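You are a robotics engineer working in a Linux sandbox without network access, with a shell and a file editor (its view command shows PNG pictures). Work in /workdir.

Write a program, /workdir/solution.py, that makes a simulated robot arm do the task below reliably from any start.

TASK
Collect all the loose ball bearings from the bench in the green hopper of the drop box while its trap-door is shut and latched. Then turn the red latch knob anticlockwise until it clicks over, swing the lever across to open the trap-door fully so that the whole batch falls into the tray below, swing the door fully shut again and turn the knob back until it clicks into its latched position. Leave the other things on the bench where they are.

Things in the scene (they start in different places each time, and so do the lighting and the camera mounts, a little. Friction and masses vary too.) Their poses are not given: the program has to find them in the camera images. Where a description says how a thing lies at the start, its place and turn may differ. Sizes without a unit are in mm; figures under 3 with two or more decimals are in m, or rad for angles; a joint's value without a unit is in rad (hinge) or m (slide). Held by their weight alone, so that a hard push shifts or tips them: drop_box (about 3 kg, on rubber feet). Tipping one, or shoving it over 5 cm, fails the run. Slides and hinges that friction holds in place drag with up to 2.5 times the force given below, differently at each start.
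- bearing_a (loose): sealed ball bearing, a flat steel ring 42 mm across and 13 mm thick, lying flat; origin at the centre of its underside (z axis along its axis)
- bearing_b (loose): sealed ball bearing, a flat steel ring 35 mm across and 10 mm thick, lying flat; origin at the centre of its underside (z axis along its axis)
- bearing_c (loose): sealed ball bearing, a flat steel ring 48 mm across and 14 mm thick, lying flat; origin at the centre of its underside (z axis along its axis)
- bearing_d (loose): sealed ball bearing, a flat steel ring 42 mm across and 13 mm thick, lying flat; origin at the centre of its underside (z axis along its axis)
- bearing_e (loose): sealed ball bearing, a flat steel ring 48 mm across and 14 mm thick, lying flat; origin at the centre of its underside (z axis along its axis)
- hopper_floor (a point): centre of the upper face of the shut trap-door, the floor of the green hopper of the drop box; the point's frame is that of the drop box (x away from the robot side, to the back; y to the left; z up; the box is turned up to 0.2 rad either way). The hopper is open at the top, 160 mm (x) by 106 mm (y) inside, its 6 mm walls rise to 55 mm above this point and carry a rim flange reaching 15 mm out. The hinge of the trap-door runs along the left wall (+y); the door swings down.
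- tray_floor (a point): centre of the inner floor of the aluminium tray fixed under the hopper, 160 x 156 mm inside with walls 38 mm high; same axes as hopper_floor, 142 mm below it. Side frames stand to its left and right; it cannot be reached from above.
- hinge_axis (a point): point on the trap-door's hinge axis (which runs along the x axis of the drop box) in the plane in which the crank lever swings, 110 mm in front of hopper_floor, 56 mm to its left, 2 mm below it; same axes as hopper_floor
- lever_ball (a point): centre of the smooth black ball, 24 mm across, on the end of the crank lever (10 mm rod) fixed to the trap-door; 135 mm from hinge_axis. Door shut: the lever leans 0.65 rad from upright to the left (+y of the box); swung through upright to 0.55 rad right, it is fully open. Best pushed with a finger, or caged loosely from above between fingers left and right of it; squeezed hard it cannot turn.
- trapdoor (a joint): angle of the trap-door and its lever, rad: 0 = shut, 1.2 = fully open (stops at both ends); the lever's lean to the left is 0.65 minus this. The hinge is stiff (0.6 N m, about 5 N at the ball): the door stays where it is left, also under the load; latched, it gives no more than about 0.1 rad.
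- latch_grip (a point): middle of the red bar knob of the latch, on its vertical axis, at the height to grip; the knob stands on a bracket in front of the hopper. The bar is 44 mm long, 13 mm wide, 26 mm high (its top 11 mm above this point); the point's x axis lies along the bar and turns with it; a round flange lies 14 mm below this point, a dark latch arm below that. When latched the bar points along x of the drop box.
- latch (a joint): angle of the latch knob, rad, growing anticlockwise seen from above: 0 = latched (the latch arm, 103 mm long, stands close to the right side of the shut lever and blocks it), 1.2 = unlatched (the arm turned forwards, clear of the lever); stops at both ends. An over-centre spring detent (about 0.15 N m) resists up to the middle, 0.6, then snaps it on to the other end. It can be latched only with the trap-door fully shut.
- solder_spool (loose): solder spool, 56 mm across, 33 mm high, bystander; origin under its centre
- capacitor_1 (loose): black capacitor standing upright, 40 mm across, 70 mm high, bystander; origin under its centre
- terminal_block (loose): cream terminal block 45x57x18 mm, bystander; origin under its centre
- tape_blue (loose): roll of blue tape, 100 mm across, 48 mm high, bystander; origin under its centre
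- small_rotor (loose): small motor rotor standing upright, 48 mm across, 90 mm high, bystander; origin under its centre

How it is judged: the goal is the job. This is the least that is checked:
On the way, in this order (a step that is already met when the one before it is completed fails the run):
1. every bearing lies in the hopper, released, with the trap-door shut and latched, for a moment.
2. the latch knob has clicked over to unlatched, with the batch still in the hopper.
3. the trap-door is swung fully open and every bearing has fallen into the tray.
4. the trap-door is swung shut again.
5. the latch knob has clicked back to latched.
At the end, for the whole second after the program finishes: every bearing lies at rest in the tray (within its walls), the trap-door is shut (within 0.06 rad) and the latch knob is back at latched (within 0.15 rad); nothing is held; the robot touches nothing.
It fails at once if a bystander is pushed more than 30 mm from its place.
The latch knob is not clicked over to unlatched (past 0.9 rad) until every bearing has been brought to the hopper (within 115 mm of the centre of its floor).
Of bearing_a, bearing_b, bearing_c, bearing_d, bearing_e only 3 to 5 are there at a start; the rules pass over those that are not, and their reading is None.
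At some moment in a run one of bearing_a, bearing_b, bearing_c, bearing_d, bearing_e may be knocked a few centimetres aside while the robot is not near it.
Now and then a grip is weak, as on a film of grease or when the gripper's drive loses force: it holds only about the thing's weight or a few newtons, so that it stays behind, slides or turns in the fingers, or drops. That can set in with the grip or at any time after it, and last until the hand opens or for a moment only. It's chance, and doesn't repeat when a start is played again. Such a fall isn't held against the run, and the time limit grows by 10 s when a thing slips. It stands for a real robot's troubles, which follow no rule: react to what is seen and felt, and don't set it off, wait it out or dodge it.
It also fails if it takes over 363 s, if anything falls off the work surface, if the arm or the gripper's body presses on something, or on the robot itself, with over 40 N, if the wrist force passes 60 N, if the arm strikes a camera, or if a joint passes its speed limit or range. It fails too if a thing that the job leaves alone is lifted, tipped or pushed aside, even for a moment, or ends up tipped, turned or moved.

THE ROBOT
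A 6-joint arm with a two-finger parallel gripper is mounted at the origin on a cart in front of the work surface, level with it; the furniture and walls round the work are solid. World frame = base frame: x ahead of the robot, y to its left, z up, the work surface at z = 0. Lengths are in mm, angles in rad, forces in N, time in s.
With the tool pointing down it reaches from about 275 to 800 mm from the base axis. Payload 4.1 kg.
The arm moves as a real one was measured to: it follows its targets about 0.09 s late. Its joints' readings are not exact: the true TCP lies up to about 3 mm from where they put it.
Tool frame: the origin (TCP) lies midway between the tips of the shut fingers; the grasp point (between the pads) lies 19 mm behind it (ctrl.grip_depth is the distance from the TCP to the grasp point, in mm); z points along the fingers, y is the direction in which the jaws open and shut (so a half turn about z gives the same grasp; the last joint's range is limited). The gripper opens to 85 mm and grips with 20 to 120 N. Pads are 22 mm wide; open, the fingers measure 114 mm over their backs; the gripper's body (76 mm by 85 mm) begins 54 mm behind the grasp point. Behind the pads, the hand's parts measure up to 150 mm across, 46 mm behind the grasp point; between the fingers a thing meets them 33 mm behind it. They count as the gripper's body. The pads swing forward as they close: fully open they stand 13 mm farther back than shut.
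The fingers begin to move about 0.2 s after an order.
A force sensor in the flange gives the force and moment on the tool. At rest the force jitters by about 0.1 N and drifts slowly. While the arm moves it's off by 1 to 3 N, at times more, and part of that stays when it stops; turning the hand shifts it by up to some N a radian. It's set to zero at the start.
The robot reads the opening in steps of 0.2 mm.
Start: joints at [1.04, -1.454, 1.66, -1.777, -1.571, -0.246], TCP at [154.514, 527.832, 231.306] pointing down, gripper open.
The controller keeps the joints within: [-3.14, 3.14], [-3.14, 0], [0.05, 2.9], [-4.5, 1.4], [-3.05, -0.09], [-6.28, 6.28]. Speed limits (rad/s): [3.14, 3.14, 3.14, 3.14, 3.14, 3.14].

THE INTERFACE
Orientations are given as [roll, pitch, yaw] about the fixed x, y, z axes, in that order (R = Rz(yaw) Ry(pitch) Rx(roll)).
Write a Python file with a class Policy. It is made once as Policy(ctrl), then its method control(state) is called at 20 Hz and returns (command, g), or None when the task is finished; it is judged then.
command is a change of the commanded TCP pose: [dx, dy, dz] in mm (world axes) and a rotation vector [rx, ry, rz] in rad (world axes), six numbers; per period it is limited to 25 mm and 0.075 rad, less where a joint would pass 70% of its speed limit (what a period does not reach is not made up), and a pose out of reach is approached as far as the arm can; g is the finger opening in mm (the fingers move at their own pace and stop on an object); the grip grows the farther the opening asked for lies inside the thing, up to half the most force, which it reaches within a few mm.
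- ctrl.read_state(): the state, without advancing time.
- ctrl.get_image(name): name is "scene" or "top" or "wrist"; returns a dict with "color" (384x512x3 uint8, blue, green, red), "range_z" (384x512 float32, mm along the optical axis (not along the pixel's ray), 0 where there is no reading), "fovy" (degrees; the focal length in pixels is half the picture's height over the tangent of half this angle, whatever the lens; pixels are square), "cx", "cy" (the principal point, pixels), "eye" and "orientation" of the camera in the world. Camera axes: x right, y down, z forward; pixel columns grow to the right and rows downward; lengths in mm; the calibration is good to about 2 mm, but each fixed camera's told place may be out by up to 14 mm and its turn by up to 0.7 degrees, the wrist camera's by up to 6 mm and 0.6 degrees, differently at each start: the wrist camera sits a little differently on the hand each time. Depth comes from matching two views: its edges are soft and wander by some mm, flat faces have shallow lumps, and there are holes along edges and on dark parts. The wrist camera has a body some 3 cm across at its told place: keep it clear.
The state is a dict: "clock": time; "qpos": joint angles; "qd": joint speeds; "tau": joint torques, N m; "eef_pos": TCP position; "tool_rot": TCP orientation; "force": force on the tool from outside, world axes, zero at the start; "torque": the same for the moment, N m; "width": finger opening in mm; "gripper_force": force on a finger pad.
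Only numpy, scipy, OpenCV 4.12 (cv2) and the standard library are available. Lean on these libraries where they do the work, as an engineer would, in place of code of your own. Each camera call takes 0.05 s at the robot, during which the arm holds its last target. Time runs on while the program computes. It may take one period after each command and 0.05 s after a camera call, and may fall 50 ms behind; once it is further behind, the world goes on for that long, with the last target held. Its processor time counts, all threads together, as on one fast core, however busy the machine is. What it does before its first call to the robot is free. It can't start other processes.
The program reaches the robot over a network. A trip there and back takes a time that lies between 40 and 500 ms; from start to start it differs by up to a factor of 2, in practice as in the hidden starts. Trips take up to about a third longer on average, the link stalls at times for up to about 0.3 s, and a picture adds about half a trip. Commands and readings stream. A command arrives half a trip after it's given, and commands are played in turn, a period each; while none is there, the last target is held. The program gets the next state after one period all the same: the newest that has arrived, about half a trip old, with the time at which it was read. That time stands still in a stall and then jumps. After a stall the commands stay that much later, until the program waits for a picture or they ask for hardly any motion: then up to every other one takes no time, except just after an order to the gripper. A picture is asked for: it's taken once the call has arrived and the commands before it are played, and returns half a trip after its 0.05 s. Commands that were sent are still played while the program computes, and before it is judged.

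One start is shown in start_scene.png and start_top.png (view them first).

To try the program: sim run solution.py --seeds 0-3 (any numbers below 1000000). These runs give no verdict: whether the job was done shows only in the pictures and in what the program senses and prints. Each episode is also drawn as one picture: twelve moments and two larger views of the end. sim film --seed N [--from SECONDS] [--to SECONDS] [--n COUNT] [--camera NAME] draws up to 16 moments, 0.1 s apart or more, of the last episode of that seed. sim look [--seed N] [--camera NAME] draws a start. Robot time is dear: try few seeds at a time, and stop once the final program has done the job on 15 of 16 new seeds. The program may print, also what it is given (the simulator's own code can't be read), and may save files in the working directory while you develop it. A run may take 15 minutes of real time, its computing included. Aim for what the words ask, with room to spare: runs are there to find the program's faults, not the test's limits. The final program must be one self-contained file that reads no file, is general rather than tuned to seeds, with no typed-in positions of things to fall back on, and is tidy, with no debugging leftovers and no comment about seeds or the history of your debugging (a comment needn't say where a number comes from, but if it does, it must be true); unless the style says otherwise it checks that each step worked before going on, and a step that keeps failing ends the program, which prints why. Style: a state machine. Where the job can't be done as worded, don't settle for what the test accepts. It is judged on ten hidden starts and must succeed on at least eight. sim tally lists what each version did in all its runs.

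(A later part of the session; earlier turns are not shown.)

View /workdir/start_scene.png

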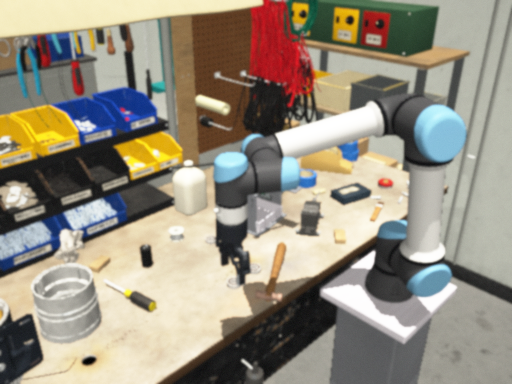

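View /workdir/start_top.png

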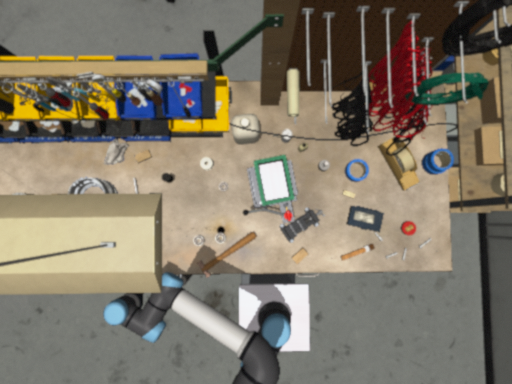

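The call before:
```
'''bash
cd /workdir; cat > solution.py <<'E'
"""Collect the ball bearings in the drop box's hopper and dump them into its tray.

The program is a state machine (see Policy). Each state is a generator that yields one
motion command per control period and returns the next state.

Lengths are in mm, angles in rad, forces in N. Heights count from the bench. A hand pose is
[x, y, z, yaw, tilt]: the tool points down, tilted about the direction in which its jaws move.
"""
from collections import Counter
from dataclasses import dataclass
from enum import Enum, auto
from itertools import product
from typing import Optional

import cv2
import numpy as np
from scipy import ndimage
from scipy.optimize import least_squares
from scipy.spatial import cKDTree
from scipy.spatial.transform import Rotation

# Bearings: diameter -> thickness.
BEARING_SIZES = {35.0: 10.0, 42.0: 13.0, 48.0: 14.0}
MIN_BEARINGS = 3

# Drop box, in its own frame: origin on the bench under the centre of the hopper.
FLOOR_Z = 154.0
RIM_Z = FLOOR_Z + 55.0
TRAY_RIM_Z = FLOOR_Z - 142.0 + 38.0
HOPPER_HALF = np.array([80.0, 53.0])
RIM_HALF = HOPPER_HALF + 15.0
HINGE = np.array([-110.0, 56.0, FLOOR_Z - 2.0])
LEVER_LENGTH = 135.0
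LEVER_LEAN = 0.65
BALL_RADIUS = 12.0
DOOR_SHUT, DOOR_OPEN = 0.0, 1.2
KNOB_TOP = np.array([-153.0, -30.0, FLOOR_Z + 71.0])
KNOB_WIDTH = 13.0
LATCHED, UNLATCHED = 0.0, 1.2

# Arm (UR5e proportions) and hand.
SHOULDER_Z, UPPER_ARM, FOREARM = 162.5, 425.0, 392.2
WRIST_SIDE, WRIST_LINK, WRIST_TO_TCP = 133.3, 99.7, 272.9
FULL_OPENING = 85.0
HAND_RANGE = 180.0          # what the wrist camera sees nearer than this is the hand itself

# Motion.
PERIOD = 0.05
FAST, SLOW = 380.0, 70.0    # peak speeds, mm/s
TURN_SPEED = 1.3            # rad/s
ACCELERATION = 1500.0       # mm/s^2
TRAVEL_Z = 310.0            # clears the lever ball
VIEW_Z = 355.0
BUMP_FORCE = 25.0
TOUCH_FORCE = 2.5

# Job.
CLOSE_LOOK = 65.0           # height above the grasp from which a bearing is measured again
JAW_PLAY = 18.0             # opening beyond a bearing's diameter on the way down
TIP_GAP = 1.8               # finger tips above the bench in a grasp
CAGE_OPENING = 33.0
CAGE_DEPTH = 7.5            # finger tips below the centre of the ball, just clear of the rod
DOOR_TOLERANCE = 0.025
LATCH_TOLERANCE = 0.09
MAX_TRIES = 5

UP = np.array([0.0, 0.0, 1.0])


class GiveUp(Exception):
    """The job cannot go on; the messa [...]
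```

```text
(Box(origin=array([609.508, 111.271,   0.   ]), yaw=np.float64(-0.18079002218057383)), np.float64(3.4150543212890625))
0 0.04 0.24 [([445.4, 507.5], 35.0), ([392.9, 257.0], 48.0)]
1 0.04 0.27 [([554.9, 339.6], 42.0), ([602.9, 276.6], 42.0), ([443.9, 504.6], 35.0), ([392.9, 254.1], 48.0)]
2 0.03 0.23 [([389.9, 255.9], 48.0)]
3 0.03 0.22 []
4 0.03 0.24 [([547.3, -127.6], 42.0)]
5 0.03 0.25 [([552.6, -129.6], 48.0)]
6 0.04 0.27 [([550.1, 340.8], 48.0), ([599.6, 277.8], 42.0), ([556.1, -128.7], 48.0)]
    Box(origin=array([621.228, 106.556,   0.   ]), yaw=np.float64(-0.1507153434644728)) 0.7146759033203125 (array([-152.745,  -28.831,  225.   ]), np.float64(-0.005793041161195056)) (array([-109.055,  138.294,  257.313]), np.float64(-0.013307322694101287)) 0.0
7 0.03 0.25 [([556.7, -128.7], 48.0), ([390.2, 253.8], 48.0)]
    Box(origin=array([622.278, 107.751,   0.   ]), yaw=np.float64(-0.15017645281789527)) 0.9966278076171875 (array([-153.807,  -28.05 ,  225.   ]), np.float64(-0.04105302767773544)) None 319.7747865803192
8 0.03 0.23 [([551.0, 340.9], 48.0), ([599.0, 280.9], 42.0), ([389.0, 252.4], 48.0)]
    Box(origin=array([621.397, 106.618,   0.   ]), yaw=np.float64(-0.15740440517442522)) 1.396697998046875 (array([-153.616,  -30.356,  225.   ]), np.float64(0.002813230217505236)) (array([-110.339,  136.98 ,  257.256]), np.float64(-0.005777891906045274)) 0.0
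9 0.03 0.15 [([550.8, 342.0], 48.0), ([390.3, 255.0], 48.0)]
    Box(origin=array([621.397, 106.618,   0.   ]), yaw=np.float64(-0.15740440517442522)) 1.396697998046875 (array([-153.978,  -28.651,  225.   ]), np.float64(0.046473892076591805)) None 0.0
10 0.03 0.24 [([391.0, 255.9], 48.0), ([443.5, 507.9], 35.0)]
11 0.03 0.13 [([444.6, 508.3], 35.0), ([393.6, 256.3], 48.0)]
odd [[ 322.  191.  458.]
 [ 324.  231.  454.]
 [ 323.  244.  445.]
 [ 321.  267.  444.]
 [ 324.  289.  444.]
 [ 324.  367.  374.]
 [ 322.  376.  430.]
 [ 320.  386.  388.]
 [ 323.  394.  424.]
 [ 324.  405.  406.]
 [ 322.  409.  411.]
 [ 332.  206.  453.]
 [ 333.  234.  455.]
 [ 326.  241.  453.]
 [ 330.  271.  448.]
 [ 335.  297.  427.]
 [ 333.  350.  436.]
 [ 332.  367.  430.]
 [ 336.  380.  342.]
 [ 333.  378.  384.]
 [ 336.  374.  431.]
 [ 334.  387.  274.]
 [ 336.  392.  311.]
 [ 335.  392.  347.]
 [ 331.  395.  381.]
 [ 325.  389.  415.]
 [ 335.  386.  453.]
 [ 334.  398.  298.]
 [ 334.  397.  334.]
 [ 332.  401.  383.]
 [ 332.  408.  419.]
 [ 335.  401.  449.]
 [ 332.  412.  393.]
 [ 335.  409.  428.]
 [ 338.  203.  450.]
 [ 347.  228.  452.]
 [ 341.  275.  443.]
 [ 337.  292.  431.]
 [ 346.  371.  272.]
 [ 340.  367.  417.]
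 [ 347.  371.  453.]
 [ 343.  374.  271.]
 [ 344.  373.  310.]
 [ 343.  373.  346.]
 [ 337.  378.  382.]
 [ 339.  375.  442.]
 [ 337.  392.  264.]
 [ 337.  387.  299.]
 [ 337.  390.  333.]
 [ 338.  396.  370.]
 [ 339.  390.  456.]
 [ 338.  402.  275.]
 [ 338.  401.  311.]
 [ 340.  406.  347.]
 [ 347.  406.  383.]
 [ 343.  405.  429.]
 [ 347.  408.  462.]
 [ 347.  409.  288.]
 [ 346.  416.  323.]
 [ 347.  418.  359.]
 [ 347.  413.  394.]
 [ 342.  409.  431.]
 [ 347.  408.  456.]
 [ 344.  421.  358.]
 [ 346.  421.  419.]
 [ 357.  217.  449.]
 [ 356.  248.  446.]
 [ 350.  266.  440.]
 [ 355.  355.  250.]
 [ 355.  358.  336.]
 [ 360.  364.  199.]
 [ 356.  362.  239.]
 [ 353.  364.  272.]
 [ 350.  363.  323.]
 [ 351.  364.  443.]
 [ 356.  375.  238.]
 [ 358.  385.  228.]
 [ 358.  386.  463.]
 [ 354.  396.  249.]
 [ 359.  412.  226.]
 [ 356.  417.  263.]
 [ 358.  417.  299.]
 [ 350.  416.  334.]
 [ 358.  419.  368.]
 [ 349.  418.  405.]
 [ 360.  418.  440.]
 [ 359.  422.  274.]
 [ 353.  422.  307.]
 [ 356.  421.  347.]
 [ 356.  427.  384.]
 [ 358.  421.  418.]
 [ 356.  421.  454.]
 [ 371.  219.  442.]
 [ 365.  242.  441.]
 [ 371.  324.  212.]
 [ 371.  341.  191.]
 [ 364.  343.  238.]
 [ 369.  345.  335.]
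 [ 367.  353.  155.]
 [ 367.  348.  189.]
 [ 365.  350.  226.]
 [ 362.  351.  344.]
 [ 372.  362.  167.]
 [ 369.  363.  198.]
 [ 371.  367.  456.]
 [ 361.  378.  226.]
 [ 365.  391.  213.]
 [ 371.  406.  203.]
 [ 360.  399.  240.]
 [ 371.  415.  154.]
 [ 366.  410.  204.]
 [ 364.  418.  240.]
 [ 361.  420.  265.]
 [ 366.  418.  306.]
 [ 370.  420.  455.]
 [ 366.  427.  180.]
 [ 367.  428.  239.]
 [ 368.  425.  271.]
 [ 370.  422.  310.]
 [ 371.  427.  346.]
 [ 368.  425.  382.]
 [ 367.  424.  419.]
 [ 367.  423.  454.]
 [ 370.  434.  202.]
 [ 366.  436.  237.]
 [ 367.  454.  227.]
 [ 364.  457.  237.]
 [ 372.  323.  207.]
 [ 374.  330.  192.]
 [ 377.  327.  229.]
 [ 375.  342.  142.]
 [ 378.  339.  172.]
 [ 378.  356.  143.]
 [ 378.  355.  180.]
 [ 374.  371.  203.]
 [ 380.  382.  461.]
 [ 381.  384.  461.]
 [ 382.  402.  149.]
 [ 376.  401.  202.]
 [ 382.  411.  131.]
 [ 376.  411.  167.]
 [ 380.  410.  204.]
 [ 380.  416.  238.]
 [ 376.  419.  364.]
 [ 383.  416.  444.]
 [ 374.  424.  167.]
 [ 376.  428.  204.]
 [ 380.  420.  233.]
 [ 377.  421.  283.]
 [ 378.  425.  324.]
 [ 376.  422.  352.]
 [ 380.  421.  401.]
 [ 381.  433.  179.]
 [ 380.  436.  230.]
 [ 383.  448.  227.]
 [ 391.  322.  187.]
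 [ 388.  330.  152.]
 [ 384.  328.  197.]
 [ 393.  346.  172.]
 [ 388.  351.  162.]
 [ 388.  362.  189.]
 [ 390.  394.  156.]
 [ 389.  396.  146.]
 [ 387.  400.  196.]
 [ 394.  407.  440.]
 [ 390.  414.  154.]
 [ 389.  412.  250.]
 [ 392.  415.  287.]
 [ 395.  415.  323.]
 [ 387.  412.  363.]
 [ 390.  415.  419.]
 [ 385.  410.  453.]
 [ 393.  435.  181.]
 [ 386.  446.  218.]
 [ 396.  360.  452.]
 [ 399.  404.  126.]
 [ 407.  397.  224.]
 [ 401.  404.  431.]
 [ 400.  410.  151.]
 [ 399.  412.  303.]
 [ 415.  358.  445.]
 [ 411.  396.  427.]
 [ 414.  400.  282.]
 [ 696. -518.  150.]
 [ 694. -495.  168.]
 [ 690. -491.  167.]
 [ 697. -499.  148.]]
None 0.3169385179999997 None
Pick(bearing=Bearing(centre=array([392.866, 256.981,   7.   ]), diameter=48.0, level_axis=None), grasp=array([393.372, 260.172,   2.251,  -1.728,   0.3  ]), way_out=array([-0.048, -0.306,  1.   ])) 0.8900936939999999 -0.1173201030967519
Pick(bearing=Bearing(centre=array([554.858, 339.645,   6.5  ]), diameter=42.0, level_axis=None), grasp=array([549.294, 340.529,   6.379,  -0.157,   0.6  ]), way_out=array([0., 0., 1.])) 0.7073910210000003 11.135345623644426
Pick(bearing=Bearing(centre=array([602.858, 276.645,   6.5  ]), diameter=42.0, level_axis=None), grasp=array([600.126, 273.274,   4.804,   0.89 ,   0.45 ]), way_out=array([0., 0., 1.])) 0.7574996780000003 3.5567212149575944
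Pick(bearing=Bearing(centre=array([ 547.272, -127.585,    6.5  ]), diameter=42.0, level_axis=None), grasp=array([ 547.272, -127.585,   -0.177,   -3.299,    0.   ]), way_out=array([0., 0., 1.])) 0.12275405900000003 12.0
(Box(origin=array([593.492,   8.674,   0.   ]), yaw=np.float64(-0.17096828408036213)), np.float64(2.3783111572265625))
0 0.03 0.21 [([391.6, 284.0], 42.0), ([477.1, 497.0], 48.0), ([504.1, 266.0], 42.0)]
1 0.03 0.24 [([504.8, 264.5], 42.0), ([389.3, 282.5], 48.0), ([635.3, 218.0], 35.0), ([477.8, 495.5], 48.0)]
2 0.03 0.25 [([390.5, 283.4], 42.0), ([506.0, 265.4], 42.0)]
3 0.04 0.25 [([485.3, -292.0], 48.0)]
4 0.03 0.26 [([484.3, -294.0], 48.0)]
5 0.04 0.27 [([484.6, -293.6], 48.0)]
6 0.03 0.26 [([504.1, 264.8], 48.0), ([633.1, 216.8], 35.0), ([388.6, 282.8], 48.0), ([484.6, -291.7], 48.0)]
    Box(origin=array([574.699,   6.878,   0.   ]), yaw=np.float64(-0.16624823052235982)) 0.3083038330078125 (array([-151.81 ,  -29.557,  225.   ]), np.float64(-0.05312420479268276)) (array([-110.404,  137.151,  257.175]), np.float64(-0.007167215101023139)) 0.0
7 0.03 0.27 [([490.3, -297.8], 48.0)]
    Box(origin=array([581.08 ,   1.139,   0.   ]), yaw=np.float64(-0.1599502540184865)) 1.3463897705078125 (array([-154.04 ,  -27.971,  225.   ]), np.float64(0.030158568290438725)) None 316.24807784723475
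8 0.03 0.28 [([395.8, 288.4], 48.0), ([509.8, 270.4], 48.0), ([640.3, 222.4], 35.0)]
    Box(origin=array([580.067,  12.384,   0.   ]), yaw=np.float64(-0.16050658837020393)) 0.9803619384765625 (array([-152.451,  -30.011,  225.   ]), np.float64(0.004134957066511902)) (array([-109.974,  137.472,  257.093]), np.float64(-0.009460434081873692)) 0.0
9 0.03 0.19 [([388.6, 282.9], 48.0), ([504.1, 263.4], 48.0)]
    Box(origin=array([580.067,  12.384,   0.   ]), yaw=np.float64(-0.16050658837020393)) 0.9803619384765625 (array([-157.095,  -35.514,  225.   ]), np.float64(-0.007380950961154653)) None 3385.940921375056
10 0.03 0.27 [([505.0, 264.9], 42.0), ([391.0, 282.9], 42.0), ([476.5, 497.4], 48.0)]
11 0.04 0.13 [([390.8, 282.4], 48.0), ([476.3, 496.9], 48.0)]
odd [[ 320.  208.  438.]
 [ 323.  238.  413.]
 [ 323.  242.  423.]
 [ 322.  272.  420.]
 [ 322.  304.  416.]
 [ 321.  362.  417.]
 [ 323.  376.  406.]
 [ 323.  393.  406.]
 [ 324.  397.  407.]
 [ 333.  228.  431.]
 [ 336.  233.  429.]
 [ 334.  243.  423.]
 [ 333.  265.  418.]
 [ 328.  290.  418.]
 [ 334.  338.  408.]
 [ 328.  365.  348.]
 [ 325.  383.  359.]
 [ 331.  380.  390.]
 [ 335.  382.  425.]
 [ 335.  392.  359.]
 [ 330.  385.  392.]
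 [ 335.  385.  430.]
 [ 336.  407.  358.]
 [ 334.  399.  396.]
 [ 334.  397.  428.]
 [ 344.  208.  428.]
 [ 348.  241.  418.]
 [ 336.  257.  421.]
 [ 338.  360.  342.]
 [ 344.  371.  422.]
 [ 345.  376.  275.]
 [ 344.  379.  309.]
 [ 338.  379.  346.]
 [ 338.  381.  381.]
 [ 346.  383.  437.]
 [ 343.  394.  260.]
 [ 339.  388.  299.]
 [ 341.  388.  333.]
 [ 336.  392.  420.]
 [ 340.  401.  251.]
 [ 344.  403.  286.]
 [ 340.  404.  324.]
 [ 346.  404.  359.]
 [ 342.  406.  392.]
 [ 347.  407.  430.]
 [ 348.  412.  262.]
 [ 343.  410.  300.]
 [ 345.  411.  334.]
 [ 348.  410.  370.]
 [ 348.  412.  402.]
 [ 341.  409.  432.]
 [ 359.  230.  421.]
 [ 349.  253.  419.]
 [ 356.  359.  332.]
 [ 359.  361.  225.]
 [ 358.  363.  287.]
 [ 350.  361.  338.]
 [ 358.  365.  430.]
 [ 355.  377.  227.]
 [ 358.  382.  439.]
 [ 352.  391.  231.]
 [ 359.  404.  227.]
 [ 349.  406.  292.]
 [ 349.  405.  359.]
 [ 348.  408.  403.]
 [ 359.  409.  212.]
 [ 352.  416.  262.]
 [ 355.  419.  299.]
 [ 354.  413.  335.]
 [ 360.  417.  372.]
 [ 355.  420.  408.]
 [ 357.  408.  439.]
 [ 359.  425.  263.]
 [ 358.  423.  309.]
 [ 359.  420.  342.]
 [ 360.  420.  382.]
 [ 357.  424.  412.]
 [ 363.  205.  422.]
 [ 363.  234.  418.]
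 [ 364.  258.  403.]
 [ 372.  348.  171.]
 [ 370.  340.  214.]
 [ 370.  354.  171.]
 [ 361.  351.  226.]
 [ 368.  354.  296.]
 [ 362.  349.  362.]
 [ 372.  364.  168.]
 [ 365.  364.  203.]
 [ 371.  364.  432.]
 [ 361.  384.  213.]
 [ 362.  392.  203.]
 [ 368.  395.  440.]
 [ 363.  405.  216.]
 [ 367.  419.  178.]
 [ 368.  408.  214.]
 [ 360.  420.  267.]
 [ 366.  420.  304.]
 [ 371.  420.  353.]
 [ 366.  418.  394.]
 [ 369.  416.  432.]
 [ 371.  428.  167.]
 [ 369.  426.  215.]
 [ 366.  427.  251.]
 [ 371.  424.  287.]
 [ 372.  425.  323.]
 [ 370.  424.  358.]
 [ 371.  421.  394.]
 [ 368.  420.  430.]
 [ 370.  436.  178.]
 [ 372.  432.  210.]
 [ 369.  451.  200.]
 [ 374.  197.  416.]
 [ 376.  229.  409.]
 [ 378.  334.  169.]
 [ 379.  331.  213.]
 [ 380.  343.  190.]
 [ 377.  340.  347.]
 [ 379.  360.  129.]
 [ 375.  349.  163.]
 [ 375.  352.  196.]
 [ 381.  361.  148.]
 [ 381.  362.  431.]
 [ 380.  382.  438.]
 [ 382.  387.  439.]
 [ 381.  402.  438.]
 [ 379.  410.  154.]
 [ 380.  412.  186.]
 [ 384.  419.  361.]
 [ 374.  420.  419.]
 [ 375.  422.  144.]
 [ 383.  422.  179.]
 [ 373.  431.  216.]
 [ 376.  426.  250.]
 [ 384.  421.  281.]
 [ 381.  421.  318.]
 [ 372.  426.  358.]
 [ 379.  421.  391.]
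 [ 375.  423.  420.]
 [ 377.  433.  191.]
 [ 379.  447.  179.]
 [ 381.  451.  208.]
 [ 394.  316.  149.]
 [ 391.  326.  162.]
 [ 387.  348.  123.]
 [ 392.  356.  140.]
 [ 386.  361.  130.]
 [ 393.  370.  433.]
 [ 395.  372.  433.]
 [ 387.  404.  140.]
 [ 395.  403.  172.]
 [ 393.  412.  127.]
 [ 394.  408.  175.]
 [ 396.  414.  236.]
 [ 390.  415.  286.]
 [ 391.  416.  325.]
 [ 392.  415.  378.]
 [ 387.  411.  430.]
 [ 391.  424.  208.]
 [ 387.  423.  271.]
 [ 391.  438.  165.]
 [ 384.  433.  205.]
 [ 387.  450.  205.]
 [ 401.  347.  146.]
 [ 400.  383.  432.]
 [ 403.  407.  359.]
 [ 400.  412.  212.]
 [ 399.  413.  268.]
 [ 407.  433.  163.]
 [ 414.  367.  426.]
 [ 410.  407.  230.]
 [ 416.  397.  282.]
 [ 413.  431.  166.]
 [ 434.  389.  240.]
 [ 673. -566.  132.]
 [ 695. -578.  126.]
 [ 686. -570.  133.]]
Pick(bearing=Bearing(centre=array([391.626, 283.991,   6.5  ]), diameter=42.0, level_axis=None), grasp=array([392.32 , 288.275,   4.804,  -1.731,   0.45 ]), way_out=array([-0.077, -0.477,  1.   ])) 0.4412966159999989 12.0
None 0.3798623049999996 None
Pick(bearing=Bearing(centre=array([504.126, 265.991,   6.5  ]), diameter=42.0, level_axis=None), grasp=array([498.521, 265.421,   6.379,   0.101,   0.6  ]), way_out=array([0., 0., 1.])) 0.6325049839999988 12.0
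Pick(bearing=Bearing(centre=array([635.272, 218.046,   5.   ]), diameter=35.0, level_axis=None), grasp=array([634.413, 216.994,   2.367,   0.887,   0.15 ]), way_out=array([0., 0., 1.])) 0.34039395699999986 12.0
Pick(bearing=Bearing(centre=array([ 485.251, -292.   ,    7.   ]), diameter=48.0, level_axis=None), grasp=array([ 485.251, -292.   ,   -1.131,   -1.731,    0.   ]), way_out=array([0., 0., 1.])) 0.26304210500000025 12.0
```

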